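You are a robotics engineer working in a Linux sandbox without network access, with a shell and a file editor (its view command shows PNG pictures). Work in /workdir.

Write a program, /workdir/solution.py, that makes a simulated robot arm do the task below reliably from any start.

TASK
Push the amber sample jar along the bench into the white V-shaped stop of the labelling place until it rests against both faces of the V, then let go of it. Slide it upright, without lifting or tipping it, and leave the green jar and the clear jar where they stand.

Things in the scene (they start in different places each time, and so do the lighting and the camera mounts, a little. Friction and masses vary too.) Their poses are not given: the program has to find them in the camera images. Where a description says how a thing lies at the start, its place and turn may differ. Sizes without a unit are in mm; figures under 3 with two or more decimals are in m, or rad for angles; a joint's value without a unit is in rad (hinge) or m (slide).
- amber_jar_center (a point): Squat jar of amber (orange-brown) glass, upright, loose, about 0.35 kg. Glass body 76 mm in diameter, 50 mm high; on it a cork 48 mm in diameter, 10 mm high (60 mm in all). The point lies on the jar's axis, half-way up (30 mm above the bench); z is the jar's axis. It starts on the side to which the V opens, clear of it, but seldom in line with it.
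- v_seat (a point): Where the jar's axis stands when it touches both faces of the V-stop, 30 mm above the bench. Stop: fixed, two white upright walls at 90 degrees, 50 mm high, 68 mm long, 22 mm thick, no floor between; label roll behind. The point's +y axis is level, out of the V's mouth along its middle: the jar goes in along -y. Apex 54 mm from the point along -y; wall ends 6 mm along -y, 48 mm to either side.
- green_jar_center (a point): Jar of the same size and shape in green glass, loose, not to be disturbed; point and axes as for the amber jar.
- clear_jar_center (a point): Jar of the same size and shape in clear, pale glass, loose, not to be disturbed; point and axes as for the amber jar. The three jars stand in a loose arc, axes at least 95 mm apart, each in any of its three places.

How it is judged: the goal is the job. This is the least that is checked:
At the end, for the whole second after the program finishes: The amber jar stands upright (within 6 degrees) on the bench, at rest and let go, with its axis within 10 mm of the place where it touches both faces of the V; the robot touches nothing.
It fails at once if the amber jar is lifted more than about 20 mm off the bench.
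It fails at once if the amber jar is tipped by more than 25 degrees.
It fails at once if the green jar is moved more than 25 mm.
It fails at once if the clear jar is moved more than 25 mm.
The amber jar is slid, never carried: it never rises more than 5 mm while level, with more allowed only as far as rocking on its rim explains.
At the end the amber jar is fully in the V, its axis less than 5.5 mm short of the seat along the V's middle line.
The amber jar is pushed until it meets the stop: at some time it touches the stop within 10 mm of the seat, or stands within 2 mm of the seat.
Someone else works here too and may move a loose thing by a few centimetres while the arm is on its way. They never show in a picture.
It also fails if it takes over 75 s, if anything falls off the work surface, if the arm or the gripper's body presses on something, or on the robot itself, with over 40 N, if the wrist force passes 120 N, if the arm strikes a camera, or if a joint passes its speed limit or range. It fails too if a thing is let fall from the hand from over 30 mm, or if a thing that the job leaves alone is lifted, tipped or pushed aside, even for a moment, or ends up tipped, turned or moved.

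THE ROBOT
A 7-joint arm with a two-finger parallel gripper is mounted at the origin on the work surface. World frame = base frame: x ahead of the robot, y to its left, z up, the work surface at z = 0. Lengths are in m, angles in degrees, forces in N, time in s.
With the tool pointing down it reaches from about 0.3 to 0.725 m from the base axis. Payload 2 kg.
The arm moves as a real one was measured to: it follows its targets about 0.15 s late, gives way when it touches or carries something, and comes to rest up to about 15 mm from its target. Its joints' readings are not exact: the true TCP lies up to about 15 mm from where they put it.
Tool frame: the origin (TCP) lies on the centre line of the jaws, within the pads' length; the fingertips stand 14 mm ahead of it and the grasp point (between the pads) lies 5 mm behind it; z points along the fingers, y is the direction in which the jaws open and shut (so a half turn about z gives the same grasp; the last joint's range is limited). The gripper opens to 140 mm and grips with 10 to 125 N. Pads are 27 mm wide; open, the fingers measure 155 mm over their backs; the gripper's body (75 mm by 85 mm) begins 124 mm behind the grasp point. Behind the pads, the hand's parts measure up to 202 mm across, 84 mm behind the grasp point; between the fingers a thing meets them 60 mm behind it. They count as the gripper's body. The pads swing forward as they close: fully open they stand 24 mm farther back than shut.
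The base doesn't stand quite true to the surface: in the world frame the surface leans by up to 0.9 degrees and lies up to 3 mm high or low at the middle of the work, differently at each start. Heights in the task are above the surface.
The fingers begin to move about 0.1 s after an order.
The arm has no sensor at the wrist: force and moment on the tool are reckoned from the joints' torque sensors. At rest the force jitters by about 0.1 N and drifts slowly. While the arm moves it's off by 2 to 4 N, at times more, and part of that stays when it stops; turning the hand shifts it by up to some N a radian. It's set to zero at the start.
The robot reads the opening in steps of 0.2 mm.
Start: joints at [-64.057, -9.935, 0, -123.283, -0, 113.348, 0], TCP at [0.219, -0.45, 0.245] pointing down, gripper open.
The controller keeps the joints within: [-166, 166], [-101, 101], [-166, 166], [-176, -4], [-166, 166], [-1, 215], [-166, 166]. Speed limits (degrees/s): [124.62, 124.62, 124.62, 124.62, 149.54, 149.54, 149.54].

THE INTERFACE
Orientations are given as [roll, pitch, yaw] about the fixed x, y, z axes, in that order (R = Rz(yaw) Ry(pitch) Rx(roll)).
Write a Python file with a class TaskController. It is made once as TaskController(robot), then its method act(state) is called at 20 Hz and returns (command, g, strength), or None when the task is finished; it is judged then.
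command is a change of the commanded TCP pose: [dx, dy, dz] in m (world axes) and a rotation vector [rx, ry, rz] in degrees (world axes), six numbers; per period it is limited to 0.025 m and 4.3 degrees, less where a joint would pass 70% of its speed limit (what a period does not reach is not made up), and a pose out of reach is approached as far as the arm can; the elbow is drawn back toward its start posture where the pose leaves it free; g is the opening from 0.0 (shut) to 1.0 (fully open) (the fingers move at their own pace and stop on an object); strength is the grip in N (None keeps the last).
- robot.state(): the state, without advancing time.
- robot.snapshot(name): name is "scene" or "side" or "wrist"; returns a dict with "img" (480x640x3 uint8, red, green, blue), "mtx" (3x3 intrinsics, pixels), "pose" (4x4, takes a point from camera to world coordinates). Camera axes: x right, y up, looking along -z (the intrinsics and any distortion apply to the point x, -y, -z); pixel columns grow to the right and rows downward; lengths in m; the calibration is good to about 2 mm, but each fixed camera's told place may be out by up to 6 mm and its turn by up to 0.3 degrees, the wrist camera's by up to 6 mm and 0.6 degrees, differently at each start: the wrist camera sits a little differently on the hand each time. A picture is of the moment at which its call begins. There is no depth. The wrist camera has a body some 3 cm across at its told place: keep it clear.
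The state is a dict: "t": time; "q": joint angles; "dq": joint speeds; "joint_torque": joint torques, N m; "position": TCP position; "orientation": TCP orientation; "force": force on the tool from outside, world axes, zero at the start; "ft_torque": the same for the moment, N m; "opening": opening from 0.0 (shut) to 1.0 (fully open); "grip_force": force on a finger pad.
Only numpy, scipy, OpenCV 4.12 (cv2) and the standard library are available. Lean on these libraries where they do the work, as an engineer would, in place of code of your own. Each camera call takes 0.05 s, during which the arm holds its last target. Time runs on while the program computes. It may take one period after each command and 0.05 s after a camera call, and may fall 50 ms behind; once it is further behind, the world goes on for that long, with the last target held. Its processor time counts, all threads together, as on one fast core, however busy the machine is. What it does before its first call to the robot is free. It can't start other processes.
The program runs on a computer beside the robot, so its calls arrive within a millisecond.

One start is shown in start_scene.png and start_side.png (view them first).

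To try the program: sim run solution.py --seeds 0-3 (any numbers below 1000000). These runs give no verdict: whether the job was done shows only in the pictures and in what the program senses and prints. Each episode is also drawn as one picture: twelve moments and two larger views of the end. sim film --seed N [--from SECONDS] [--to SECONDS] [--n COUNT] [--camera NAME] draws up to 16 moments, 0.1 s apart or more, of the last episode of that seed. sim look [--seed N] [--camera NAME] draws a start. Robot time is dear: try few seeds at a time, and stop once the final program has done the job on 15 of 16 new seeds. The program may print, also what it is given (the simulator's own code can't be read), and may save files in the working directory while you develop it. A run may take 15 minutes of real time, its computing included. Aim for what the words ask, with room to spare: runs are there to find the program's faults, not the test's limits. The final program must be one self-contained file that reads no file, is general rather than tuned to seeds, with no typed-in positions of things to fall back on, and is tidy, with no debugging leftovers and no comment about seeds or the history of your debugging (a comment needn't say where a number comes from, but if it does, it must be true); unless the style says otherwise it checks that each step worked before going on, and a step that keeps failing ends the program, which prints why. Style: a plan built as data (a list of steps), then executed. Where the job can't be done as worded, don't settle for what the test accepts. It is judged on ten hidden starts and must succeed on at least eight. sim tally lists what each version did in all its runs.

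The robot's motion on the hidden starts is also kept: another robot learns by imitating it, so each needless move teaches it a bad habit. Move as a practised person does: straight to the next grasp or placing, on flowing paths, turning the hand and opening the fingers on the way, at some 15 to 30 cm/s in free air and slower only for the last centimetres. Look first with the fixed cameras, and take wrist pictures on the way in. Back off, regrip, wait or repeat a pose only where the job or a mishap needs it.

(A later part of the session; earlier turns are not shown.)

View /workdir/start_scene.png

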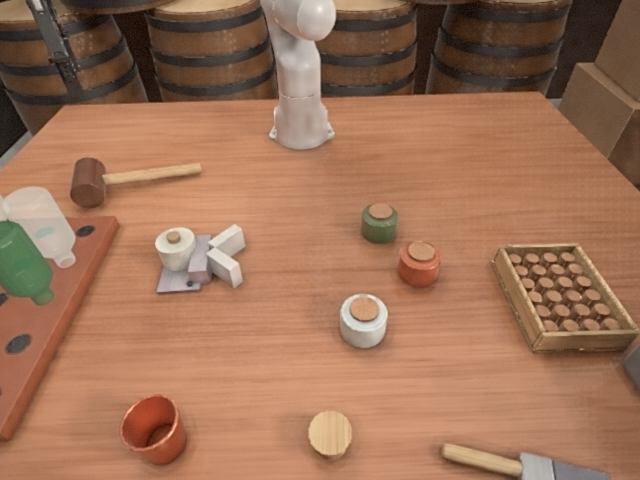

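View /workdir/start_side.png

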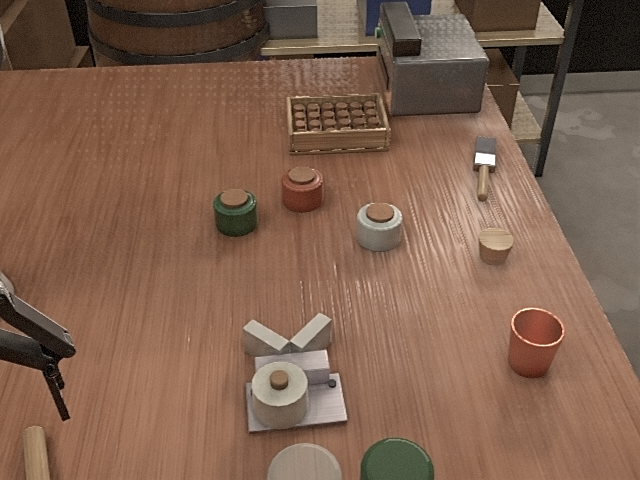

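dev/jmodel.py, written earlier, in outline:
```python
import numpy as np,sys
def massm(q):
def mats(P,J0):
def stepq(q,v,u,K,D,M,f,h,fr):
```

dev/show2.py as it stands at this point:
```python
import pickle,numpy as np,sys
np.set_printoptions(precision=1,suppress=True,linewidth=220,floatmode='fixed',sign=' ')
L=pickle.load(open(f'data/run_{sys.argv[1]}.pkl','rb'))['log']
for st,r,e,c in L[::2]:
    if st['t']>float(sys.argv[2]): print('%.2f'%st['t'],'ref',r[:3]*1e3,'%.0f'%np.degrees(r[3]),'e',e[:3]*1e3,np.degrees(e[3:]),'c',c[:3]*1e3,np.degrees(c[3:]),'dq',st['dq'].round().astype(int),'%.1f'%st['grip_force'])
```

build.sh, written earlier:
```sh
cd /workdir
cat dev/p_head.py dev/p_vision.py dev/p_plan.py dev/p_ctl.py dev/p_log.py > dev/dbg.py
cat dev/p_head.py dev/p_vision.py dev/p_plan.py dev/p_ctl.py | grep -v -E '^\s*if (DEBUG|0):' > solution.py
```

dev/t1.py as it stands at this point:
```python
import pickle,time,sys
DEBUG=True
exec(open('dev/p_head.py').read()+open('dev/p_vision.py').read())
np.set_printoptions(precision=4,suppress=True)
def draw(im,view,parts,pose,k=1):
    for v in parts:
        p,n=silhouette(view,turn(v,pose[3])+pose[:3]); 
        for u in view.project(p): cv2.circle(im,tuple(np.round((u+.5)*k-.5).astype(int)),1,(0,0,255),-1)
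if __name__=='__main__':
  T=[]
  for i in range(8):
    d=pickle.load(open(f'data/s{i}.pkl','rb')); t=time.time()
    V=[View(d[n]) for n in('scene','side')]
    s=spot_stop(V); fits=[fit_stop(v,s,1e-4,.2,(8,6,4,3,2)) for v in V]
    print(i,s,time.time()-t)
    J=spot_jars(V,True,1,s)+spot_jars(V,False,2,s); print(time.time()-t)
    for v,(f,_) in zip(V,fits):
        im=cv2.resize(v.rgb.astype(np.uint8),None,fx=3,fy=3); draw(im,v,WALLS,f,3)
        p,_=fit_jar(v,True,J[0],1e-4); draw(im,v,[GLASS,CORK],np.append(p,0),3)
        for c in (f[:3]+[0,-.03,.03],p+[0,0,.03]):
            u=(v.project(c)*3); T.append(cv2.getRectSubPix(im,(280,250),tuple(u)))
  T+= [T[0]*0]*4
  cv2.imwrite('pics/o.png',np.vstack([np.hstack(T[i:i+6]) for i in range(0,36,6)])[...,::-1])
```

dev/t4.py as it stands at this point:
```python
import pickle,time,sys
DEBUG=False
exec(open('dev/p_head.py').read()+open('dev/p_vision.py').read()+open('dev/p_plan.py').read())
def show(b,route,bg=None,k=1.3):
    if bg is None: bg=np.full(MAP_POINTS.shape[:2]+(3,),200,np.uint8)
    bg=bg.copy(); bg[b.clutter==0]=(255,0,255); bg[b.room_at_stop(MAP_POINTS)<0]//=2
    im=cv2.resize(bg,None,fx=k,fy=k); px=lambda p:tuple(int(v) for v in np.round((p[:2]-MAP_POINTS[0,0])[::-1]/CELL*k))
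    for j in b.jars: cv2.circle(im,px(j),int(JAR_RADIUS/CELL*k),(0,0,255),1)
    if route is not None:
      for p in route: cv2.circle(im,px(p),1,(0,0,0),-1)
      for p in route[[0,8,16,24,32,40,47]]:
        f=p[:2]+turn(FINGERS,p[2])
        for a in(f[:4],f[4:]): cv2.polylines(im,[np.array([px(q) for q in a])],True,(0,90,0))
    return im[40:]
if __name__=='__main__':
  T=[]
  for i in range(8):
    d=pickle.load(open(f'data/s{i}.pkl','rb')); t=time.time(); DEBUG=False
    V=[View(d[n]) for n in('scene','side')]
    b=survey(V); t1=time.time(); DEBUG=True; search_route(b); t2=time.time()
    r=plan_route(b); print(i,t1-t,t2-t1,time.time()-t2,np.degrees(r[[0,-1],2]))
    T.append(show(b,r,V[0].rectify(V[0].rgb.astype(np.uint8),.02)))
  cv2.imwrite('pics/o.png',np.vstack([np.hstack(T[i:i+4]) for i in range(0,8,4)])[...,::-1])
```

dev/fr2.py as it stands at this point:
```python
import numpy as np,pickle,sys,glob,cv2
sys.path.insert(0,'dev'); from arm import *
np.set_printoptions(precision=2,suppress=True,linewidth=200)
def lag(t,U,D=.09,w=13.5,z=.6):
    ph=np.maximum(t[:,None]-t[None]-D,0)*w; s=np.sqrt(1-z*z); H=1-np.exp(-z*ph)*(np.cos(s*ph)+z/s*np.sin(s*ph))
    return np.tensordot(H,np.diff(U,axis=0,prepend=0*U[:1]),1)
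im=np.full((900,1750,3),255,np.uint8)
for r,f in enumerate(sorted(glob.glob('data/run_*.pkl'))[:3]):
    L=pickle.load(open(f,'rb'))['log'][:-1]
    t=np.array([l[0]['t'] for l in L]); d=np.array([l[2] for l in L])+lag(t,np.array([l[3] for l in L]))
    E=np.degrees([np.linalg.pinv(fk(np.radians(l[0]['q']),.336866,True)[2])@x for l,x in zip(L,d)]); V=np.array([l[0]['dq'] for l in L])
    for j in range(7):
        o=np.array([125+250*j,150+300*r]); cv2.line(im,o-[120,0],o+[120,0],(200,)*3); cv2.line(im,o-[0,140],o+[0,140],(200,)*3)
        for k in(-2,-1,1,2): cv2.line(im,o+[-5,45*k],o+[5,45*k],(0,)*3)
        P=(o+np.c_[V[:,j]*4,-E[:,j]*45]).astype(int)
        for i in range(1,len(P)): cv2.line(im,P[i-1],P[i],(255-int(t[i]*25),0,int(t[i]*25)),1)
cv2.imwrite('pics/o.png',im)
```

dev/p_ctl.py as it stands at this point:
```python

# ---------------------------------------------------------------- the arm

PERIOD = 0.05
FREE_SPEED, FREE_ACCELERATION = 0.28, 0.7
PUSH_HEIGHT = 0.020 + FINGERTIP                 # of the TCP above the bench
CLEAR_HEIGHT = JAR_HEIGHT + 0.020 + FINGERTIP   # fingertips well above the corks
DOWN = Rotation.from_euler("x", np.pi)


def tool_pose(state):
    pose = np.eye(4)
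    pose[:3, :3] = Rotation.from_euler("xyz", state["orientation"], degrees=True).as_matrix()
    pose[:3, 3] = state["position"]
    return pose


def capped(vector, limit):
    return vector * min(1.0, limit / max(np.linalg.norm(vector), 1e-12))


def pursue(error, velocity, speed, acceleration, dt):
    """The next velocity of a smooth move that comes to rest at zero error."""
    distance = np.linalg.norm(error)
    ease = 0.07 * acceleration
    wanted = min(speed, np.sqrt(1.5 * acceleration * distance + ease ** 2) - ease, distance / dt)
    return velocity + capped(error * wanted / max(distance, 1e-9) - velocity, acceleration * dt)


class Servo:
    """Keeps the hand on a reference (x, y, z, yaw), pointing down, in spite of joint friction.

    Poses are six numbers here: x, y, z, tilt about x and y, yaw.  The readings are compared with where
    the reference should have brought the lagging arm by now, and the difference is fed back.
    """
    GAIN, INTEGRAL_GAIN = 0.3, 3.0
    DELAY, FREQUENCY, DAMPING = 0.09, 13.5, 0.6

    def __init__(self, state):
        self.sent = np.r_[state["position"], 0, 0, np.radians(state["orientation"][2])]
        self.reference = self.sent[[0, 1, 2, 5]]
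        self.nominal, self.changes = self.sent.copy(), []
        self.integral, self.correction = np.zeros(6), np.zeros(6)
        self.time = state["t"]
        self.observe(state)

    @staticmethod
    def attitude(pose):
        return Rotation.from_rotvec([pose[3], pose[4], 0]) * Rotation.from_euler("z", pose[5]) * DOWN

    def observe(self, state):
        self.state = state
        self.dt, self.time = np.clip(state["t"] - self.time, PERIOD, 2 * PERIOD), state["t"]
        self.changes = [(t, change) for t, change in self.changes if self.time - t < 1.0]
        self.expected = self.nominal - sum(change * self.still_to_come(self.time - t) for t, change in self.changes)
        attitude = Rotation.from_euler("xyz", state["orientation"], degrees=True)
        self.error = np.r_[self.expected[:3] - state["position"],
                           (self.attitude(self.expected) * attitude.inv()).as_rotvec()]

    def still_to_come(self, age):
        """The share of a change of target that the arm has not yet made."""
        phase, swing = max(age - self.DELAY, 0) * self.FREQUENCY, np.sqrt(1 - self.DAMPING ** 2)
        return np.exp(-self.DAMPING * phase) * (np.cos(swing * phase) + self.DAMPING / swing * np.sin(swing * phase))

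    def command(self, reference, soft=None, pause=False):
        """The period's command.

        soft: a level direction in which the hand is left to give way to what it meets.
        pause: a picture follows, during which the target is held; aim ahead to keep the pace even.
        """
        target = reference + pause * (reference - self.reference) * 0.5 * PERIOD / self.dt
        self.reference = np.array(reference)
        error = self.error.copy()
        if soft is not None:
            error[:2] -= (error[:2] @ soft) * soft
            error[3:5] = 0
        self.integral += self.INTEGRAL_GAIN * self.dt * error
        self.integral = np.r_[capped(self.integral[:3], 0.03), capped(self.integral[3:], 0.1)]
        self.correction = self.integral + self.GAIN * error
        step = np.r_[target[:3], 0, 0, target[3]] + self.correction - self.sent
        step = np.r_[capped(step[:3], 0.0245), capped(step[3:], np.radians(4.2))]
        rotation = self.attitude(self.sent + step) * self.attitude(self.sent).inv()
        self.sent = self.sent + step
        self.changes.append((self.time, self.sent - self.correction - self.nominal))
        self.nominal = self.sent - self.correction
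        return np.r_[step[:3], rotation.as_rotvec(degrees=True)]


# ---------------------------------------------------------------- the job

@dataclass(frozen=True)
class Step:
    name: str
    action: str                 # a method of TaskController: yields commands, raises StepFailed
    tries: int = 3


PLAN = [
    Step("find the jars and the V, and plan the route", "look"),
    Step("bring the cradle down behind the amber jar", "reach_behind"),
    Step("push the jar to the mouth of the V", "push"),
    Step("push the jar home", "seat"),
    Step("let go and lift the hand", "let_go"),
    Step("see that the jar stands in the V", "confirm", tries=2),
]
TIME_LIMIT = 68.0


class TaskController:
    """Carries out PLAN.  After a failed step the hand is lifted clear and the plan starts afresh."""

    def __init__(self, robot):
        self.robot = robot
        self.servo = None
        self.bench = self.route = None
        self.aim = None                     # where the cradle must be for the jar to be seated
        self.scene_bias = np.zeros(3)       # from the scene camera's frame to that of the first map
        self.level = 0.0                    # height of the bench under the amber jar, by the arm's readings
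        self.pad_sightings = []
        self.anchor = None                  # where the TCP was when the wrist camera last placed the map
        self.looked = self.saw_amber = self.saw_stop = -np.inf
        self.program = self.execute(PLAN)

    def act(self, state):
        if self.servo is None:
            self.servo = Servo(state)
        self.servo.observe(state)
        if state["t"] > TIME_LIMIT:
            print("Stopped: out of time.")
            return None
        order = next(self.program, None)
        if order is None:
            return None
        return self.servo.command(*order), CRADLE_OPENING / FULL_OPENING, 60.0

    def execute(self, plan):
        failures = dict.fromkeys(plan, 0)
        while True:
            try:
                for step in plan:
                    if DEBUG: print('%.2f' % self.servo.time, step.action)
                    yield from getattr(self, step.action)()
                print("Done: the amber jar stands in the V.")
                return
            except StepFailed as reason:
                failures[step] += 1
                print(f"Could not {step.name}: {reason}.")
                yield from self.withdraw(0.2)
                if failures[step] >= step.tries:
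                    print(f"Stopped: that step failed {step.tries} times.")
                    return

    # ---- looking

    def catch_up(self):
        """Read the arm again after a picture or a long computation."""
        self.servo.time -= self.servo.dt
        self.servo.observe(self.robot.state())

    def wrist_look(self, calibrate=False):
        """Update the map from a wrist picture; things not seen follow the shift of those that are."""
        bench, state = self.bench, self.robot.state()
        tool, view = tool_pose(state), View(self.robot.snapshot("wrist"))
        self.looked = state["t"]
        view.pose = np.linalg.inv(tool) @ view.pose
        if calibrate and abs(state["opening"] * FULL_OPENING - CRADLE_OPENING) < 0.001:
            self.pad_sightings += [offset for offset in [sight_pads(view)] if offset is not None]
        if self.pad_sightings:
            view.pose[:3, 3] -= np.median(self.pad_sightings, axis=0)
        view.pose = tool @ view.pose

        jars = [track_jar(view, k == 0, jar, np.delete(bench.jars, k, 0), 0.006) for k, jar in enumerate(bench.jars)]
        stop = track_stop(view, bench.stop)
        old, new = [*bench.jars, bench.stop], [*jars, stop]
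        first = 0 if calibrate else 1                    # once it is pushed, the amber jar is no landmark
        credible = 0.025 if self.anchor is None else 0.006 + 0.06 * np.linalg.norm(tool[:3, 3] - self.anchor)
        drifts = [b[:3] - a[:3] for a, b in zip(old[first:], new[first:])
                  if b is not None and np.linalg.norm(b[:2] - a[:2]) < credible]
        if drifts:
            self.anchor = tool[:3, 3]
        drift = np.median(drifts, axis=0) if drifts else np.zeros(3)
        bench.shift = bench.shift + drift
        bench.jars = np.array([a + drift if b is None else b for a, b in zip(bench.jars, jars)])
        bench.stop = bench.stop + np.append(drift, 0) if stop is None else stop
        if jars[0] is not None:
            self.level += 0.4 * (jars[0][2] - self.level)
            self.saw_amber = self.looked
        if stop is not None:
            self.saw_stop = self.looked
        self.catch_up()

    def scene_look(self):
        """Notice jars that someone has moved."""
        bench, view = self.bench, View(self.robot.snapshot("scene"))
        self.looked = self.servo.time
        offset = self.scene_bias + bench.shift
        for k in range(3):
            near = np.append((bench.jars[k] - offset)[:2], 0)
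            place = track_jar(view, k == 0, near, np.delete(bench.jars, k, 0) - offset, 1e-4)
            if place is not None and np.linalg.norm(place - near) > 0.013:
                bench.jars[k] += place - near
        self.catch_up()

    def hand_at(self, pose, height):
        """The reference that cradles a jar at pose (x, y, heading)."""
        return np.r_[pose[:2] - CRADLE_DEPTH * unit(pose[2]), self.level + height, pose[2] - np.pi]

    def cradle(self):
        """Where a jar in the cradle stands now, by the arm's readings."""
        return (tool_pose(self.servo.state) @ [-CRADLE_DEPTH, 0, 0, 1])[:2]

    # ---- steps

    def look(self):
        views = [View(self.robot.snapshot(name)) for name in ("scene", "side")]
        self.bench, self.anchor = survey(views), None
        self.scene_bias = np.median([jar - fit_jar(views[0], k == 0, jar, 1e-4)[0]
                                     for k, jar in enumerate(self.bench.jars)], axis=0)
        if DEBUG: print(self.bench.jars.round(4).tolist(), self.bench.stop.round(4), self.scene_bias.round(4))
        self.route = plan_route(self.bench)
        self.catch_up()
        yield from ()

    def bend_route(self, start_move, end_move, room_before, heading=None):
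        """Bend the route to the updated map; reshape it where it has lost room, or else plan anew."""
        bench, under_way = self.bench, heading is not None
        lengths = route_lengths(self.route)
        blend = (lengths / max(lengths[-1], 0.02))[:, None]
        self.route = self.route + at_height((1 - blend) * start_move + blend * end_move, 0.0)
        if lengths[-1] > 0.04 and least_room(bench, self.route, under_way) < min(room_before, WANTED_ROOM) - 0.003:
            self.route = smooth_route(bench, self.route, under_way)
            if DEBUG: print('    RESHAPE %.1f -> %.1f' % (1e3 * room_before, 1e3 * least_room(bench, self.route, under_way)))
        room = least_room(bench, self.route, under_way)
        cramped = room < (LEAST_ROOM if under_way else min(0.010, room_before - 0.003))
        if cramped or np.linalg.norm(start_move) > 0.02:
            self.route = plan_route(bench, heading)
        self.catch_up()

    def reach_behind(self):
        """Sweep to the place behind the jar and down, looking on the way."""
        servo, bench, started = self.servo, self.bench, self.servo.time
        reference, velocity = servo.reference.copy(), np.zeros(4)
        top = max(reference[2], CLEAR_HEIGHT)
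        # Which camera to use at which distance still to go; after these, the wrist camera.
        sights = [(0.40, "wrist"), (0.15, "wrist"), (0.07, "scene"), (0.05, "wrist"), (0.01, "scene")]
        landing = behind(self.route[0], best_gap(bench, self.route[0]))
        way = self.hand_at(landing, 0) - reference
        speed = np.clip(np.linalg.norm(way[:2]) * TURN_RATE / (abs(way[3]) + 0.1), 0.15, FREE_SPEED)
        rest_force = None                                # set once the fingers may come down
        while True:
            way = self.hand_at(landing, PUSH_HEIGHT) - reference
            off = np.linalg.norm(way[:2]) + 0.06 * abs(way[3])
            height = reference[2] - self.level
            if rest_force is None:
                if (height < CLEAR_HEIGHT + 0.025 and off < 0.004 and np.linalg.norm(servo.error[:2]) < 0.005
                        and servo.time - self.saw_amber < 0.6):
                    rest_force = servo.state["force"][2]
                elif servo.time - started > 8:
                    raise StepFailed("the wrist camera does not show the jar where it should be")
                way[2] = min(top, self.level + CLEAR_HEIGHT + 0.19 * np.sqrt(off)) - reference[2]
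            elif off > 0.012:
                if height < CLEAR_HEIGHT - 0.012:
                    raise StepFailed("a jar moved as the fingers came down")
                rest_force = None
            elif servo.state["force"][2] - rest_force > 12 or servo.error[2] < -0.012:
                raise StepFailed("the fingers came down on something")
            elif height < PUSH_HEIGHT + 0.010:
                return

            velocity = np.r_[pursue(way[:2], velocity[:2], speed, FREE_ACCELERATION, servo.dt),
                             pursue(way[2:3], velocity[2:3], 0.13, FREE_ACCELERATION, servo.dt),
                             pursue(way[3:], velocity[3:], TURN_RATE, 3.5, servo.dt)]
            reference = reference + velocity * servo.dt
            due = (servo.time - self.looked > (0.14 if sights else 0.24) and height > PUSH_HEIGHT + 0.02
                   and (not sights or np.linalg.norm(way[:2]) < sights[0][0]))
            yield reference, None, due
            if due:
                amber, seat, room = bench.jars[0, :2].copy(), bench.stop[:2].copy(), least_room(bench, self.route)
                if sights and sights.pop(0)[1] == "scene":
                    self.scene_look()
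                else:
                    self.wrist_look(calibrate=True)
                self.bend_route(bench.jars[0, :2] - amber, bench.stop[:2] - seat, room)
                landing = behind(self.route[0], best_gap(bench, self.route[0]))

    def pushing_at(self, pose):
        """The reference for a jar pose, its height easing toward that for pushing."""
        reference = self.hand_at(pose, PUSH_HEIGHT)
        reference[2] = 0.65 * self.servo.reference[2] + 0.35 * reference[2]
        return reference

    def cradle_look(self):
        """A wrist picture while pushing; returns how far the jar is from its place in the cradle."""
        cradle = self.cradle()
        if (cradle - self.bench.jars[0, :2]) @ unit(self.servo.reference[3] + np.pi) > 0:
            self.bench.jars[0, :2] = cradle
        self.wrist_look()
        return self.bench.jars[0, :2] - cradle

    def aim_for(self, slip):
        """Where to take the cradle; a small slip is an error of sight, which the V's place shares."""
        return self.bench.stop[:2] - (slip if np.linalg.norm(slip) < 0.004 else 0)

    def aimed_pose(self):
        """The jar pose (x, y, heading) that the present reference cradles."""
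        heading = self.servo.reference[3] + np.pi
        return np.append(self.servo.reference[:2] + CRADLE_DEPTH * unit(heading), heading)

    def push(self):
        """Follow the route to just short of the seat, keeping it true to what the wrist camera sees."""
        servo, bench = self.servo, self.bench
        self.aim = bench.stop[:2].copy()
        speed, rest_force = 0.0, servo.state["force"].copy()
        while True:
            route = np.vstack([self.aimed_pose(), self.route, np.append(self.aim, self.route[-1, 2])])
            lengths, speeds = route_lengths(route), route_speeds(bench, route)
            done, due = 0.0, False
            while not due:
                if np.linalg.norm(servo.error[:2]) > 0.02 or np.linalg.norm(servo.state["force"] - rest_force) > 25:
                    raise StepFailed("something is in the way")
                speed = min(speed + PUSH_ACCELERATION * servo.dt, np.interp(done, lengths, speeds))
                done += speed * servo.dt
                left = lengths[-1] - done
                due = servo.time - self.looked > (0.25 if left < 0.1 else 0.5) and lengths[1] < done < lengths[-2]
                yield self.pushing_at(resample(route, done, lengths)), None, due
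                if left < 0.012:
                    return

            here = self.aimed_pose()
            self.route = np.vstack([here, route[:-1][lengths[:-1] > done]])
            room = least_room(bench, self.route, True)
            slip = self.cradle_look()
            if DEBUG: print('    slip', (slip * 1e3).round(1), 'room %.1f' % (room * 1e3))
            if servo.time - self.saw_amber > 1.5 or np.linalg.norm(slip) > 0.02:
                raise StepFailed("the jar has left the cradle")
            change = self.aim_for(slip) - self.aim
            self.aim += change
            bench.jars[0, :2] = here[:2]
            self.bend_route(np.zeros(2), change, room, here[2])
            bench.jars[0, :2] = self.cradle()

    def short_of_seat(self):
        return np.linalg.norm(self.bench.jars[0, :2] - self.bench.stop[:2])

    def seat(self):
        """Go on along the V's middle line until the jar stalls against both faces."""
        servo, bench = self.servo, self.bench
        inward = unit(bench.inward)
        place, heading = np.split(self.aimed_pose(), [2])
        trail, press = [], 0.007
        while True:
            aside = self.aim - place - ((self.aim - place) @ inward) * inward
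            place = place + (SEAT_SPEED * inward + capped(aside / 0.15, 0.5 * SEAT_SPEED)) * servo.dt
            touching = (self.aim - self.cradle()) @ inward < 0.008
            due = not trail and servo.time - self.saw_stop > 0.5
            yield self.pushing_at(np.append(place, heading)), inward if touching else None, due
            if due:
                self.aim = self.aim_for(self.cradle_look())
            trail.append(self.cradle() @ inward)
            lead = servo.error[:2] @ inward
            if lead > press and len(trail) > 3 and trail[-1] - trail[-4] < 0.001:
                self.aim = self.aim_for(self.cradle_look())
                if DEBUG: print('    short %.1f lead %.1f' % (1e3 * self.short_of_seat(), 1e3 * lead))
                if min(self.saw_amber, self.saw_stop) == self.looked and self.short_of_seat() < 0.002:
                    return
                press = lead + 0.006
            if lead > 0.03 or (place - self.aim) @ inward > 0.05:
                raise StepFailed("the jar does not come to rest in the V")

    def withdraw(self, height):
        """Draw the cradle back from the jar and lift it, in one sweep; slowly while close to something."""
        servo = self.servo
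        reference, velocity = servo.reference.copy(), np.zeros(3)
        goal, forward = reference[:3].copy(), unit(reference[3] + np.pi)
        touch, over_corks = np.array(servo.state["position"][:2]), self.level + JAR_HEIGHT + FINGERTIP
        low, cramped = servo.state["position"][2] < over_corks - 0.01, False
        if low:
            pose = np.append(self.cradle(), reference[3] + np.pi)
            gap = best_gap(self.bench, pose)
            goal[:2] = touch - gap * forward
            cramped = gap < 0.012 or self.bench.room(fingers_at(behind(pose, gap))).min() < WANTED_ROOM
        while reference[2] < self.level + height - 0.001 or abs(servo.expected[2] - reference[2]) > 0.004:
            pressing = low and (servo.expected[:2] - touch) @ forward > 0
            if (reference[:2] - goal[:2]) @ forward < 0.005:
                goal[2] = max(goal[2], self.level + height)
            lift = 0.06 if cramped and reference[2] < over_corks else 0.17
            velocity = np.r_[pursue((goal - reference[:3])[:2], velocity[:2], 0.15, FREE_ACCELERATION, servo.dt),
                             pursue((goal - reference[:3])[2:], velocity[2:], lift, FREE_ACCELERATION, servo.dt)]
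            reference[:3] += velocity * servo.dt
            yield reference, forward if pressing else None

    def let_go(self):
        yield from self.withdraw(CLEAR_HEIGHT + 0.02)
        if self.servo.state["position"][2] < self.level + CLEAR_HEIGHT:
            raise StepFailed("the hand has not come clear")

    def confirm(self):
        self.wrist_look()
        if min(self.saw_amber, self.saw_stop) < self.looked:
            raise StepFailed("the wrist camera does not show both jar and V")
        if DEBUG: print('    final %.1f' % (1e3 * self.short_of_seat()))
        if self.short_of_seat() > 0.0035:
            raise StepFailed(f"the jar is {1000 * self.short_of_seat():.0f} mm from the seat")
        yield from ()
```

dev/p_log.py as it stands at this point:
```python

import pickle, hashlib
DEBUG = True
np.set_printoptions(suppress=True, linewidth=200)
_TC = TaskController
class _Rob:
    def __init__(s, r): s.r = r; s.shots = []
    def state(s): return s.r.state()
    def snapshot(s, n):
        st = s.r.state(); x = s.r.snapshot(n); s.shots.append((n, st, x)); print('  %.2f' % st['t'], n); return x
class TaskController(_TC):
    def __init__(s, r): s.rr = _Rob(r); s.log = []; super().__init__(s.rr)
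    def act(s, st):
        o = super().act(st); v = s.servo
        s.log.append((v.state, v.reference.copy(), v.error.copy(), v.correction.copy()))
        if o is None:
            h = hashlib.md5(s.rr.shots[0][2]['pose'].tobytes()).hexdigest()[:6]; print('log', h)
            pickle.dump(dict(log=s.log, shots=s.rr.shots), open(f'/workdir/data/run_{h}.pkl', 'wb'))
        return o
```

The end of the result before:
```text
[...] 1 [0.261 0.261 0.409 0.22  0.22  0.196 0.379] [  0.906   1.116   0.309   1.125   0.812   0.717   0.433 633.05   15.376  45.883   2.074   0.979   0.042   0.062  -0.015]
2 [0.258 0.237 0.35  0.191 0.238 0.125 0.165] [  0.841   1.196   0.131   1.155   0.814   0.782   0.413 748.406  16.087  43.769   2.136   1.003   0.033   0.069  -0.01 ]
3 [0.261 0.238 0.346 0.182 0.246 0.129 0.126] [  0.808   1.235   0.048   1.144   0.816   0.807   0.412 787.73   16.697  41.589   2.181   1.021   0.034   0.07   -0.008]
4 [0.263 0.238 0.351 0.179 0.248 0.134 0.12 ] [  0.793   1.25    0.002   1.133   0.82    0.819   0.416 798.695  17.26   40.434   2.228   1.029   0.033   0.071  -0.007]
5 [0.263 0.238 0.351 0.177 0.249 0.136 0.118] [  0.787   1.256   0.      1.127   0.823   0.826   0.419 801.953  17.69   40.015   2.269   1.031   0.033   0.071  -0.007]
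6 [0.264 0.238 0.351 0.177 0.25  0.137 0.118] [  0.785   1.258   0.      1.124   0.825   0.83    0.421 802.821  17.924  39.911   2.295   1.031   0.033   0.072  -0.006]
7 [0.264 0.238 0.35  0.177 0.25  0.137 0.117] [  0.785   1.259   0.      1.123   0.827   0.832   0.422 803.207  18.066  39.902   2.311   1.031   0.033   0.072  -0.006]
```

```bash
cd /workdir; cat > dev/cl.py <<'E'
import sys,glob,pickle; sys.path.insert(0,'dev')
from jmodel import *
DEBUG=False
exec(open('dev/p_head.py').read()+open('dev/p_vision.py').read()+open('dev/p_plan.py').read()+open('dev/p_ctl.py').read())
LT=.336866; P0=np.array([[.8,1.25,.7,1.12,.83,.83,.42,770,16,39,2.2,1,.033,.07,0]])
class S2(Servo):
    FF=0; K=2; KE=0; VI=0; NS=0; LEAD=0
    def command(self, reference, soft=None, pause=False):
        target = reference + pause * (reference - self.reference) * 0.5 * PERIOD / self.dt
        d=reference-self.reference; d=np.r_[d[:3],0,0,d[3]]
        self.reference = np.array(reference); error = self.error.copy()
        q=np.radians(self.state['q']); J=fk(q,LT,True)[2]; K,D=(m[0] for m in mats(P0,flange(q))); Ji=np.linalg.pinv(J)
        dq=Ji@d/self.dt; dqn=dq+self.NS*(np.eye(7)-Ji@J)@np.radians(self.state['dq'])
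        self.z=getattr(self,'z',np.zeros(7))
        want=np.clip((dqn+self.KE*Ji@error)/self.K,-1,1); self.z+=.6*(want-self.z)
        ff=self.FF*J@np.linalg.solve(K,P0[0,:7]*self.z)+self.VI*J@(np.linalg.solve(K,D@dq)-.09*dq)
        self.integral += self.INTEGRAL_GAIN * self.dt * error
        self.correction = self.integral + self.GAIN * error+ff
        step = np.r_[target[:3], 0, 0, target[3]] + self.correction - self.sent
        step = np.r_[capped(step[:3], 0.0245), capped(step[3:], np.radians(4.2))]
        self.sent = self.sent + step
        self.changes.append((self.time, self.sent - self.correction - self.nominal)); self.nominal = self.sent - self.correction
def run(L,cls,fs=1.):
    t=np.array([l[0]['t'] for l in L]); q0=np.radians(L[0][0]['q']); q=q0[None].copy(); v=0*q; qc=q0.copy(); H=[(t[0]-1,qc),(t[0],qc)]; sv=None; E=[]
    for i,l in enumerate(L[:-1]):
        p,Rm=fk(q[0],LT); st=dict(t=t[i],q=np.degrees(q[0]),dq=np.degrees(v[0]),position=p,orientation=R.from_matrix(Rm).as_euler('xyz',degrees=True))
        sv=sv or cls(st); sv.observe(st); E.append(sv.error); sv.command(l[1],None,t[i+1]-t[i]>.08)
        J=fk(qc,LT,True)[2]; n=(np.eye(7)-np.linalg.pinv(J)@J)@(q0-qc)*np.array(1.); n=(np.eye(7)-np.linalg.pinv(J)@J)@(-qc*np.eye(7)[2]); old=qc
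        qc=ik(qc+capped(n*.08,.007),sv.sent[:3],sv.attitude(sv.sent).as_matrix(),LT); H+=[(t[i]+1e-5,old),(t[i]+.0499,qc)]
        K,D=mats(P0,flange(q[0])); M=(massm(q[0])+.033*np.eye(7))[None]; ht=[x[0] for x in H[-12:]]; hq=np.array([x[1] for x in H[-12:]])
        N=max(1,round((t[i+1]-t[i])/.0125)); h=(t[i+1]-t[i])/N
        for k in range(N): q,v=stepq(q,v,np.array([np.interp(t[i]+k*h-.07,ht,hq[:,j]) for j in range(7)])[None],K,D,M,fs*P0[:,:7],h,0)
    return np.array(E)
runs=[pickle.load(open(f,'rb'))['log'][:-1] for f in sorted(glob.glob('data/run_*.pkl')) if 'c0097e' not in f][:6]
def ev(kw):
    kw=dict(kw); fs=kw.pop('fs',1.); cls=type('X',(S2,),kw); out=[]
    for L in runs:
        E=run(L,cls,fs); z=np.array([l[1][2] for l in L[:-1]]); yaw=np.array([l[1][3] for l in L[:-1]]); t=np.array([l[0]['t'] for l in L[:-1]])
        lat=np.abs(-E[:,0]*np.sin(yaw)+E[:,1]*np.cos(yaw))*1e3; g=np.array([l[0]['grip_force'] for l in L[:-1]]); k=g.argmax(); i=np.arange(len(t))
        low=(z<.075)&(i<k); out.append([lat[low].max(),np.sqrt((lat[low]**2).mean()),lat[(i>k)&(z<.085)].max(),1e3*np.linalg.norm(E[:,:3],axis=1).mean()])
    out=np.array(out); return f'{kw} fs{fs} max {out[:,0].round(1)} rms {out[:,1].mean():.2f} lift {out[:,2].round(1)} all {out[:,3].mean():.1f}'
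if __name__=='__main__':
    from multiprocessing import Pool
    for r in Pool(4).map(ev,eval(sys.argv[1])): print(r)
E
time OMP_NUM_THREADS=1 python3 dev/cl.py "[{},dict(GAIN=.6,INTEGRAL_GAIN=4),dict(FF=.8,K=.03),dict(FF=.8,K=.03,KE=3),dict(FF=.8,K=.03,KE=3,NS=1),dict(FF=.8,K=.03,KE=3,VI=1),dict(FF=.8,K=.03,KE=3,VI=1,NS=1),dict(FF=1,K=.02,KE=2,VI=1,NS=1,INTEGRAL_GAIN=2),dict(VI=1),dict(FF=.8,K=.06,KE=3,VI=1,NS=1),dict(FF=.8,K=.015,KE=3,VI=1,NS=1),dict(FF=1,K=.02,KE=0,VI=1,NS=1)]"
```

```text
{} fs1.0 max [4.5 5.7 3.6 4.6 4.3 3.3] rms 2.07 lift [4.3 4.8 8.1 4.9 8.8 7.3] all 3.6
{'GAIN': 0.6, 'INTEGRAL_GAIN': 4} fs1.0 max [ 5.2  4.2  5.   4.5 10.   6.1] rms 2.71 lift [ 7.3  4.6  5.3  4.1  7.8 12. ] all 5.4
{'FF': 0.8, 'K': 0.03} fs1.0 max [3.8 5.6 3.5 2.8 3.5 3.8] rms 1.62 lift [4.5 4.6 3.7 4.7 6.6 2.7] all 2.9
{'FF': 0.8, 'K': 0.03, 'KE': 3} fs1.0 max [4.7 4.8 3.1 2.6 3.6 2.5] rms 1.41 lift [2.  2.5 2.5 3.4 7.  3.5] all 2.7
{'FF': 0.8, 'K': 0.03, 'KE': 3, 'NS': 1} fs1.0 max [4.6 4.8 3.  2.5 2.5 2.2] rms 1.35 lift [2.4 2.4 2.5 3.4 6.8 3.4] all 2.6
{'FF': 0.8, 'K': 0.03, 'KE': 3, 'VI': 1} fs1.0 max [5.3 3.6 2.9 2.7 2.5 3. ] rms 1.28 lift [2.  0.8 0.8 1.8 3.2 1.5] all 2.1
{'FF': 0.8, 'K': 0.03, 'KE': 3, 'VI': 1, 'NS': 1} fs1.0 max [5.  3.7 2.7 2.6 1.6 3.2] rms 1.19 lift [2.1 0.8 0.9 1.8 2.6 1.5] all 2.0
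{'FF': 1, 'K': 0.02, 'KE': 2, 'VI': 1, 'NS': 1, 'INTEGRAL_GAIN': 2} fs1.0 max [2.6 2.2 2.1 1.9 1.4 2.9] rms 0.86 lift [1.7 0.9 0.7 0.9 0.6 1.2] all 1.7
{'VI': 1} fs1.0 max [5.1 4.1 3.7 4.7 2.4 4.3] rms 1.95 lift [3.2 2.7 7.5 3.8 5.3 5.9] all 3.2
{'FF': 0.8, 'K': 0.06, 'KE': 3, 'VI': 1, 'NS': 1} fs1.0 max [5.5 4.5 3.3 3.4 2.2 3.7] rms 1.38 lift [1.8 2.5 1.5 1.6 3.  1. ] all 2.2
{'FF': 0.8, 'K': 0.015, 'KE': 3, 'VI': 1, 'NS': 1} fs1.0 max [3.2 3.7 2.8 2.4 1.6 2.5] rms 1.06 lift [1.8 0.9 0.7 1.1 1.7 1.5] all 1.9
{'FF': 1, 'K': 0.02, 'KE': 0, 'VI': 1, 'NS': 1} fs1.0 max [3.4 2.3 2.3 1.9 1.6 3.7] rms 1.12 lift [1.9 3.7 0.7 2.6 0.8 1.3] all 2.0

real	0m50.436s
user	3m4.318s
sys	0m0.604s
```

```bash
cd /workdir; OMP_NUM_THREADS=1 python3 dev/cl.py "[dict(FF=ff,K=.02,KE=2,VI=1,NS=ns,INTEGRAL_GAIN=ki,fs=fs) for ff,ns,ki in((.9,0,2.5),(.9,1,2.5),(1,0,2)) for fs in (.7,1,1.3)]"
python3 - <<'E'
s=open('dev/p_ctl.py').read()
s=s.replace('''

def tool_pose(state):''','''
# The links (modified Denavit-Hartenberg a, d, alpha) and the flange's distance behind the TCP.
LINKS = ((0, 0.333, 0), (0, 0, -90), (0, 0.316, 90), (0.0825, 0, 90), (-0.0825, 0.384, -90), (0, 0, 90), (0.088, 0, 90))
FLANGE = 0.230
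# A model of how the arm follows its target, matched to its logged motion: springs and dampers at the
# joints and at the flange, and dry friction in the joints (SI units).
JOINT_SPRING, FLANGE_SPRING = np.diag([40, 30, 50, 25, 35, 25, 10]), np.diag(3 * [770] + 3 * [16])
JOINT_DAMPER, FLANGE_DAMPER = np.diag([4, 6, 5, 5, 3, 2, 1]), np.diag(3 * [39] + 3 * [2.2])
JOINT_FRICTION = np.array([0.8, 1.25, 0.7, 1.12, 0.83, 0.83, 0.42])


def jacobians(state):
    """The Jacobians of the TCP and of the flange."""
    frame, axes, origins = np.eye(4), [], []
    for (a, d, alpha), q in zip(LINKS, state["q"]):
        link = np.eye(4)
        link[:3, :3] = Rotation.from_euler("XZ", [alpha, q], degrees=True).as_matrix()
        link[:3, 3] = [a, 0, 0] + d * link[:3, 2]
        frame = frame @ link
        axes.append(frame[:3, 2])
        origins.append(frame[:3, 3])
    return [np.hstack([np.cross(axes, state["position"] - back * axes[-1] - origins), axes]).T for back in (0, FLANGE)]


def tool_pose(state):''')
s=s.replace('''the reference should have brought the lagging arm by now, and the difference is fed back.
''','''the reference should have brought the lagging arm by now, and the difference is fed back; what the
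    joints' friction and damping will cost is added in advance.
''')
s=s.replace("GAIN, INTEGRAL_GAIN = 0.3, 3.0","GAIN, INTEGRAL_GAIN = 0.3, 2.5")
s=s.replace("self.integral, self.correction = np.zeros(6), np.zeros(6)","self.integral, self.sliding = np.zeros(6), np.zeros(7)")
a=s.index("    def command(self"); b=s.index("# ---------------------------------------------------------------- the job")
s=s[:a]+'''    def allowance(self, velocity, error):
        """How far ahead to aim so as to overcome friction and make all joints lag alike."""
        tcp, flange = jacobians(self.state)
        spring, damper = JOINT_SPRING + flange.T @ FLANGE_SPRING @ flange, JOINT_DAMPER + flange.T @ FLANGE_DAMPER @ flange
        speeds, errors = (np.linalg.pinv(tcp) @ np.column_stack([velocity, error])).T
        self.sliding += 0.6 * (np.clip((speeds + 2 * errors) / 0.02, -1, 1) - self.sliding)
        torques = 0.9 * JOINT_FRICTION * self.sliding + damper @ speeds
        return tcp @ np.linalg.solve(spring, torques) - 2 * self.DAMPING / self.FREQUENCY * velocity

    def command(self, reference, soft=None, pause=False):
        """The period's command.

        soft: a level direction in which the hand is left to give way to what it meets.
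        pause: a picture follows, during which the target is held; aim ahead to keep the pace even.
        """
        target, velocity = (np.insert(v, 3, [0, 0]) for v in (reference, (reference - self.reference) / self.dt))
        self.reference = np.array(reference)
        error = self.error.copy()
        if soft is not None:
            error[:2] -= (error[:2] @ soft) * soft
            error[3:5] = 0
        self.integral += self.INTEGRAL_GAIN * self.dt * error
        self.integral = np.r_[capped(self.integral[:3], 0.03), capped(self.integral[3:], 0.1)]
        correction = self.integral + self.GAIN * error + self.allowance(velocity, error)
        step = target + pause * velocity * PERIOD / 2 + correction - self.sent
        step = np.r_[capped(step[:3], 0.0245), capped(step[3:], np.radians(4.2))]
        rotation = self.attitude(self.sent + step) * self.attitude(self.sent).inv()
        self.sent = self.sent + step
        self.changes.append((self.time, self.sent - correction - self.nominal))
        self.nominal = self.sent - correction
        return np.r_[step[:3], rotation.as_rotvec(degrees=True)]


'''+s[b:]
open('dev/p_ctl.py','w').write(s)
s=open('dev/p_log.py').read().replace("v.correction.copy()","v.sent-v.nominal"); open('dev/p_log.py','w').write(s)
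E
sh dev/build.sh; python3 - <<'E'
import sys; sys.path.insert(0,'/workdir/dev'); sys.path.insert(0,'/workdir')
import pickle,numpy as np,solution as S,jmodel as M
st=pickle.load(open('/workdir/data/run_7a7fb2.pkl','rb'))['log'][80][0]; a,b=S.jacobians(st); q=np.radians(st['q'])
print(abs(a-M.fk(q,.336866,True)[2]).max(),abs(b-M.flange(q)[0]).max())
E
mkdir -p data/old; mv data/run_* data/old; sim run dev/dbg.py --seeds 1,5 > data/o1.txt; python3 dev/sum.py data/o1.txt;  python3 dev/show2.py 7a7fb2 2.5
```

```text
{'FF': 0.9, 'K': 0.02, 'KE': 2, 'VI': 1, 'NS': 0, 'INTEGRAL_GAIN': 2.5} fs0.7 max [2.9 1.7 1.6 1.6 4.8 3. ] rms 1.07 lift [2.5 2.  2.1 1.8 1.6 2.2] all 2.0
{'FF': 0.9, 'K': 0.02, 'KE': 2, 'VI': 1, 'NS': 0, 'INTEGRAL_GAIN': 2.5} fs1 max [3.5 2.8 2.6 2.2 3.5 3.2] rms 1.16 lift [2.4 0.6 0.7 1.1 2.1 1.3] all 1.9
{'FF': 0.9, 'K': 0.02, 'KE': 2, 'VI': 1, 'NS': 0, 'INTEGRAL_GAIN': 2.5} fs1.3 max [5.2 4.4 3.4 3.8 2.9 3.2] rms 1.54 lift [2.1 1.3 3.6 2.3 4.1 1.5] all 2.3
{'FF': 0.9, 'K': 0.02, 'KE': 2, 'VI': 1, 'NS': 1, 'INTEGRAL_GAIN': 2.5} fs0.7 max [2.7 1.9 1.7 1.3 1.7 3. ] rms 0.88 lift [2.8 2.1 2.1 1.7 1.  2.1] all 1.8
{'FF': 0.9, 'K': 0.02, 'KE': 2, 'VI': 1, 'NS': 1, 'INTEGRAL_GAIN': 2.5} fs1 max [2.9 2.9 2.4 2.2 1.4 3. ] rms 0.98 lift [2.  0.7 0.7 1.1 1.2 1.3] all 1.8
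{'FF': 0.9, 'K': 0.02, 'KE': 2, 'VI': 1, 'NS': 1, 'INTEGRAL_GAIN': 2.5} fs1.3 max [5.6 4.4 3.3 3.7 2.  3. ] rms 1.43 lift [1.4 1.2 3.7 2.2 3.3 1.4] all 2.2
{'FF': 1, 'K': 0.02, 'KE': 2, 'VI': 1, 'NS': 0, 'INTEGRAL_GAIN': 2} fs0.7 max [3.  2.  1.9 1.6 5.  2.5] rms 1.12 lift [1.3 1.8 2.7 2.1 1.8 2.8] all 2.0
{'FF': 1, 'K': 0.02, 'KE': 2, 'VI': 1, 'NS': 0, 'INTEGRAL_GAIN': 2} fs1 max [2.7 2.1 2.2 1.9 3.8 2.9] rms 1.05 lift [1.  0.7 0.8 1.  1.5 1.2] all 1.8
{'FF': 1, 'K': 0.02, 'KE': 2, 'VI': 1, 'NS': 0, 'INTEGRAL_GAIN': 2} fs1.3 max [4.7 4.  3.1 3.4 2.8 3.3] rms 1.45 lift [1.9 1.2 2.3 1.7 3.5 1.2] all 2.2
9.06826697066876e-16 0.00013383405482982058
seed 1: ran (8.64 s, 0.14 s of it while the program computed)  {'wrist_N': 12.16, 'joint_speed': 0.31}
    PLAN room 19.3 fixed 14.1 lim 94.4 [286. 288.]
    RESHAPE 18.1 -> 16.2
    short 0.4 lead 14.0
    final 0.6
    Done: the amber jar stands in the V.
     7a7fb2 {'look': 0.0, 'reach_behind': 0.24, 'push': 3.79, 'seat': 5.24, 'let_go': 6.09, 'confirm': 7.29} err land 1.3 push-lat 2.9 lift-lat 5.3 minroom 40.4 q7 107
     pads [3.7 4.2 0.9] [0.3 0.3 0.3] ['0.51', '0.40', '0.45', '0.30', '0.30'] slips ['[ 0.4 -0.1]', '[ 0.5 -0.1]', '[ 0.3 -0.2]']
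     amber l 0.78 f 0.58 stop f ['0.72', '0.41', '0.74', '0.72']
seed 5: ran (9.46 s, 0.16 s of it while the program computed)  {'wrist_N': 15.59, 'joint_speed': 0.31}
    PLAN room 21.7 fixed 14.1 lim 108.4 [280. 256.]
    short 3.2 lead 7.1
    short 0.3 lead 17.9
    final 0.4
    Done: the amber jar stands in the V.
     08eb68 {'look': 0.0, 'reach_behind': 0.26, 'push': 3.76, 'seat': 5.91, 'let_go': 6.86, 'confirm': 8.11} err land 1.4 push-lat 2.3 lift-lat 2.5 minroom 21.6 q7 91
     pads [-4.3 -1.4  1.7] [0.4 0.  0.2] ['0.53', '0.41', '0.38', '0.43', '0.45'] slips ['[-0.8 -0.4]', '[-0.5  0.3]', '[-0.5  0.4]', '[-0.5  0.7]']
     amber l 0.66 f 0.44 stop f ['0.06', '0.82', '0.49', '0.74', '0.82', '0.75']
2.54 ref [ 506.7  104.1  158.8] 99 e [ 0.9 -0.8 -0.1] [-0.3 -0.3  0.4] c [10.3 -5.3 -1.1] [-0.7 -0.0  2.7] dq [ 18  29   9  20 -11   7 -23] 0.0
2.64 ref [ 518.1  124.2  150.4] 102 e [ 0.7  0.2 -0.5] [-0.1 -0.2  0.2] c [10.9 -3.3 -1.1] [-0.6 -0.2  2.2] dq [ 18  33   9  26 -12   8 -20] 0.0
2.79 ref [ 531.9  148.5  137.3] 105 e [ 0.2 -0.3 -1.6] [-0.1  0.1  0.5] c [11.3 -1.3 -1.8] [-0.8 -0.4  0.8] dq [ 18  37   6  28 -14   7  -2] 0.0
2.94 ref [ 542.1  162.9  124.7] 106 e [ 0.1 -1.3  0.9] [-0.1 -0.2  0.1] c [11.2  0.1 -1.1] [-0.8 -0.6  0.9] dq [ 14  31   0  21 -12   8   2] 0.0
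3.04 ref [ 546.2  168.0  116.3] 107 e [-0.3 -1.4  2.1] [-0.1 -0.3 -0.2] c [ 10.9   0.9   0.2] [-0.8 -1.0  0.3] dq [ 10  25   0  16 -10   5   2] 0.0
3.19 ref [ 548.9  171.4  104.4] 107 e [-0.8 -2.4  1.7] [-0.2 -0.2 -0.5] c [ 8.5 -1.1  0.1] [-0.9 -1.5 -0.1] dq [ 6 17 -1  9 -7  7  5] 0.0
3.29 ref [ 549.2  171.7   92.4] 107 e [-0.6 -2.6  1.1] [-0.1 -0.2 -0.3] c [ 8.1 -2.5  1.1] [-0.9 -1.9 -0.2] dq [ 5 10 -4  1 -5  9  5] 0.0
3.44 ref [ 550.0  171.7   72.9] 107 e [-0.7  0.3 -0.1] [ 0.1 -0.0 -0.1] c [ 7.7 -1.7  0.7] [-0.8 -1.8 -0.2] dq [ 6  7 -8 -7 -4 15  3] 0.0
3.54 ref [ 550.0  171.7   59.9] 107 e [ 0.0  1.9 -0.8] [ 0.2  0.0 -0.1] c [ 7.9 -0.9  0.3] [-0.8 -1.8 -0.2] dq [ 5  9 -6 -7 -4 16  3] 0.0
3.64 ref [ 550.0  171.7   47.6] 107 e [ 0.8  1.6 -0.8] [ 0.2  0.1 -0.1] c [ 8.1 -0.5 -0.2] [-0.7 -1.8 -0.2] dq [ 7 13 -7 -5 -4 18  3] 0.0
3.79 ref [ 549.9  172.1   35.2] 107 e [ 1.2  0.1  0.0] [ 0.1  0.0 -0.1] c [ 7.9 -0.7 -1.3] [-0.6 -1.6  0.1] dq [ 7 15 -7 -3 -4 17  3] 0.0
3.89 ref [ 550.8  169.1   32.1] 107 e [ 0.7 -0.2  1.3] [ 0.0 -0.0 -0.1] c [ 7.6  0.7 -1.1] [-0.1 -1.4  1.0] dq [ 5 12 -6  0 -2 12  0] 0.0
3.99 ref [ 552.4  163.7   30.8] 107 e [ 0.1 -0.3  2.1] [-0.1 -0.1 -0.0] c [ 5.4  2.6  0.4] [ 0.2 -1.1  1.0] dq [ 3  7 -5  0  0  7  0] 0.0
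4.09 ref [ 553.7  155.9   30.3] 106 e [-0.5 -0.1  2.0] [-0.1 -0.0  0.0] c [ 1.7  3.3  3.6] [ 0.5 -1.2  0.4] dq [ 0  1 -4  0  0  2 -4] 0.0
4.19 ref [ 553.4  145.6   30.1] 105 e [-0.7  0.3  1.2] [ 0.0 -0.0 -0.0] c [ 0.5  4.2  4.6] [ 0.5 -1.4 -0.7] dq [ 0  0 -6  0  0  0 -4] 0.0
4.34 ref [ 552.0  124.9   29.9] 103 e [-1.2 -2.8  1.2] [-0.0  0.0  0.4] c [-0.5  4.0  5.4] [ 0.7 -1.5  0.6] dq [ 0 -3 -8 -5  7  4  0] 0.9
4.44 ref [ 550.5  110.1   29.7] 103 e [-1.9 -4.5  1.0] [-0.1  0.1  0.3] c [-1.0  2.5  5.7] [ 0.7 -1.4  1.1] dq [  0  -5 -10  -7   5   3  -4] 0.8
4.54 ref [ 548.8   95.2   29.7] 103 e [-1.8 -4.0  0.9] [ 0.0  0.1 -0.2] c [-1.3  1.7  5.8] [ 0.7 -1.4  1.1] dq [ -6  -8 -11 -11   6   3 -14] 0.9
4.69 ref [ 546.8   72.6   29.6] 104 e [-1.0  0.8  0.5] [ 0.1 -0.0 -0.6] c [-1.2  3.2  5.7] [ 0.7 -1.5  1.1] dq [-10  -8  -9 -12   5   4 -22] 0.7
4.79 ref [ 547.1   57.7   29.5] 105 e [-0.4  2.8  0.3] [ 0.1 -0.1 -0.5] c [-0.9  4.4  5.3] [ 0.7 -1.4  1.2] dq [ -9  -7  -5  -9   3   3 -20] 0.6
4.89 ref [ 549.2   45.4   29.5] 107 e [ 0.4  1.4  0.3] [ 0.1 -0.1 -0.3] c [ 0.9  3.7  2.8] [ 0.5 -0.2  1.1] dq [ -8  -4  -5  -7   4   3 -25] 0.7
5.04 ref [ 550.7   31.1   29.5] 108 e [ 0.9 -2.0  0.1] [ 0.1 -0.1  0.0] c [ 0.2  0.6  4.1] [ 0.5 -0.7  1.1] dq [ -7   0  -6   1   1   0 -27] 0.8
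5.14 ref [ 552.3   25.4   29.5] 108 e [ 1.1 -0.3 -0.5] [ 0.2  0.0  0.3] c [ 1.7  0.3  1.8] [ 0.6  0.3  0.7] dq [ -7   0  -5   1   0   0 -22] 0.7
5.24 ref [ 553.4   20.7   29.5] 108 e [ 1.6  1.8 -0.5] [ 0.2  0.0  0.4] c [ 3.2  0.7  1.5] [ 0.6  0.2  0.8] dq [ -6   0  -4   1   3   0 -17] 0.8
5.34 ref [ 554.5   16.8   29.5] 108 e [ 0.9  2.5 -0.9] [ 0.1  0.1  0.4] c [ 2.5  0.5  1.1] [ 0.4  0.5  1.0] dq [ -3   2  -3   3   2   0 -10] 0.7
5.44 ref [ 555.9   13.1   29.5] 108 e [ 0.0  1.5 -0.8] [ 0.1  0.2  0.1] c [ 2.3 -0.5  0.9] [ 0.3  0.6  1.0] dq [ 0  2 -2  3  0  0 -5] 0.9
5.54 ref [ 557.5    9.4   29.5] 108 e [-0.3 -0.3 -0.7] [ 0.1  0.2 -0.2] c [ 2.2 -0.7  0.7] [ 0.3  0.5  0.9] dq [ 0  2 -2  3  0 -2 -3] 1.0
5.64 ref [ 559.2    5.8   29.5] 108 e [-0.4 -1.1 -0.7] [ 0.1  0.2 -0.3] c [ 2.0 -0.8  0.5] [ 0.3  0.5  0.8] dq [ 0  1 -2  2  3 -4 -4] 2.7
5.74 ref [ 560.9    2.2   29.5] 108 e [ 1.5 -4.1 -0.7] [-0.1 -0.1 -0.3] c [ 1.7 -0.9  0.4] [ 0.3  0.6  0.7] dq [ 0  1 -1  2  3 -3 -4] 2.4
5.84 ref [562.6  -1.4  29.5] 108 e [ 3.5 -6.4 -0.7] [-0.2 -0.2 -0.3] c [ 1.6 -0.8  0.3] [ 0.3  0.7  0.7] dq [ 0  1 -2  2  3 -4 -4] 3.3
5.94 ref [564.3  -5.1  29.5] 108 e [ 5.5 -8.7 -0.7] [-0.4 -0.5 -0.2] c [ 1.8 -0.7  0.2] [ 0.2  0.7  0.7] dq [ 0  1 -1  3  5 -3 -5] 4.1
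6.09 ref [562.3  -0.5  29.5] 108 e [  7.9 -13.8  -0.8] [-0.7 -0.9 -0.1] c [ 3.5 -3.5  2.3] [-0.3 -0.8 -0.2] dq [ 0  2 -1  4  4 -5 -3] 5.8
6.19 ref [ 557.7    9.9   29.5] 108 e [  9.2 -16.9  -0.7] [-0.9 -1.1  0.0] c [ 4.5 -5.2  3.3] [-0.7 -1.6 -0.6] dq [ 0  0  0  0  1  0  0] 6.5
6.29 ref [ 554.0   18.4   29.5] 108 e [  7.9 -13.8  -0.5] [-0.9 -1.1  0.1] c [ 5.2 -3.4  3.2] [-0.6 -1.6 -0.6] dq [ 1  0  0 -1  0  2  3] 4.5
6.39 ref [ 551.6   23.7   29.5] 108 e [ 3.4 -4.7 -0.3] [-0.7 -0.8  0.3] c [ 5.3 -1.8  3.0] [-0.5 -1.6 -0.5] dq [ 3 -2  0 -5 -5  6  8] 1.6
6.49 ref [ 550.5   26.4   34.8] 108 e [-1.7  0.5  0.7] [-0.6 -0.3  0.3] c [-3.3 -2.6  2.8] [-1.1 -0.3 -0.2] dq [ 8  0  0 -4  0  9  8] 0.0
6.59 ref [ 550.0   27.4   47.0] 108 e [-3.0 -1.1  2.2] [-0.5 -0.3  0.1] c [-6.2 -1.3  2.5] [-0.7  0.1 -0.3] dq [ 9 -2  0 -3 -4  0  9] 0.0
6.69 ref [ 549.9   27.7   64.0] 108 e [-3.1 -4.0  3.9] [-0.3 -0.1 -0.1] c [-5.5 -0.9  3.5] [ 0.0  0.4  0.4] dq [ 5 -9  0 -3  0 -1  4] 0.0
6.79 ref [ 549.8   27.8   80.2] 108 e [-4.2 -4.2  4.5] [-0.2  0.2 -0.1] c [-5.7 -1.8  5.2] [ 0.2  0.6  0.5] dq [  0 -17  -1   0   0 -15   0] 0.0
6.89 ref [ 549.8   27.8   92.5] 108 e [-4.7 -0.8  2.6] [ 0.0  0.4  0.1] c [-6.1 -0.9  6.2] [ 0.2  0.7  0.7] dq [  0 -23  -3   5   0 -26  -1] 0.0
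6.99 ref [ 549.8   27.8  101.0] 108 e [-4.6  2.2 -2.0] [ 0.2  0.5  0.1] c [-6.6  0.7  5.3] [ 0.3  0.8  0.7] dq [  0 -22  -1   5   0 -26  -1] 0.0
7.09 ref [ 549.8   27.8  106.0] 108 e [-2.8  3.1 -5.6] [ 0.4  0.5  0.1] c [-6.5  1.8  3.7] [ 0.4  0.9  0.5] dq [  0 -15   0   2   0 -18  -1] 0.0
7.19 ref [ 549.8   27.8  108.4] 108 e [-0.2  3.1 -5.3] [ 0.4  0.3  0.1] c [-4.8  2.6  2.1] [ 0.5  0.9  0.4] dq [ 0 -6  0  0  1 -8  0] 0.0
7.34 ref [ 549.8   27.8  109.0] 108 e [ 1.6  1.9 -0.4] [ 0.3  0.1  0.1] c [-3.6  2.6  1.4] [ 0.5  1.0  0.5] dq [ 1  0  0  0  1 -1  0] 0.0
```

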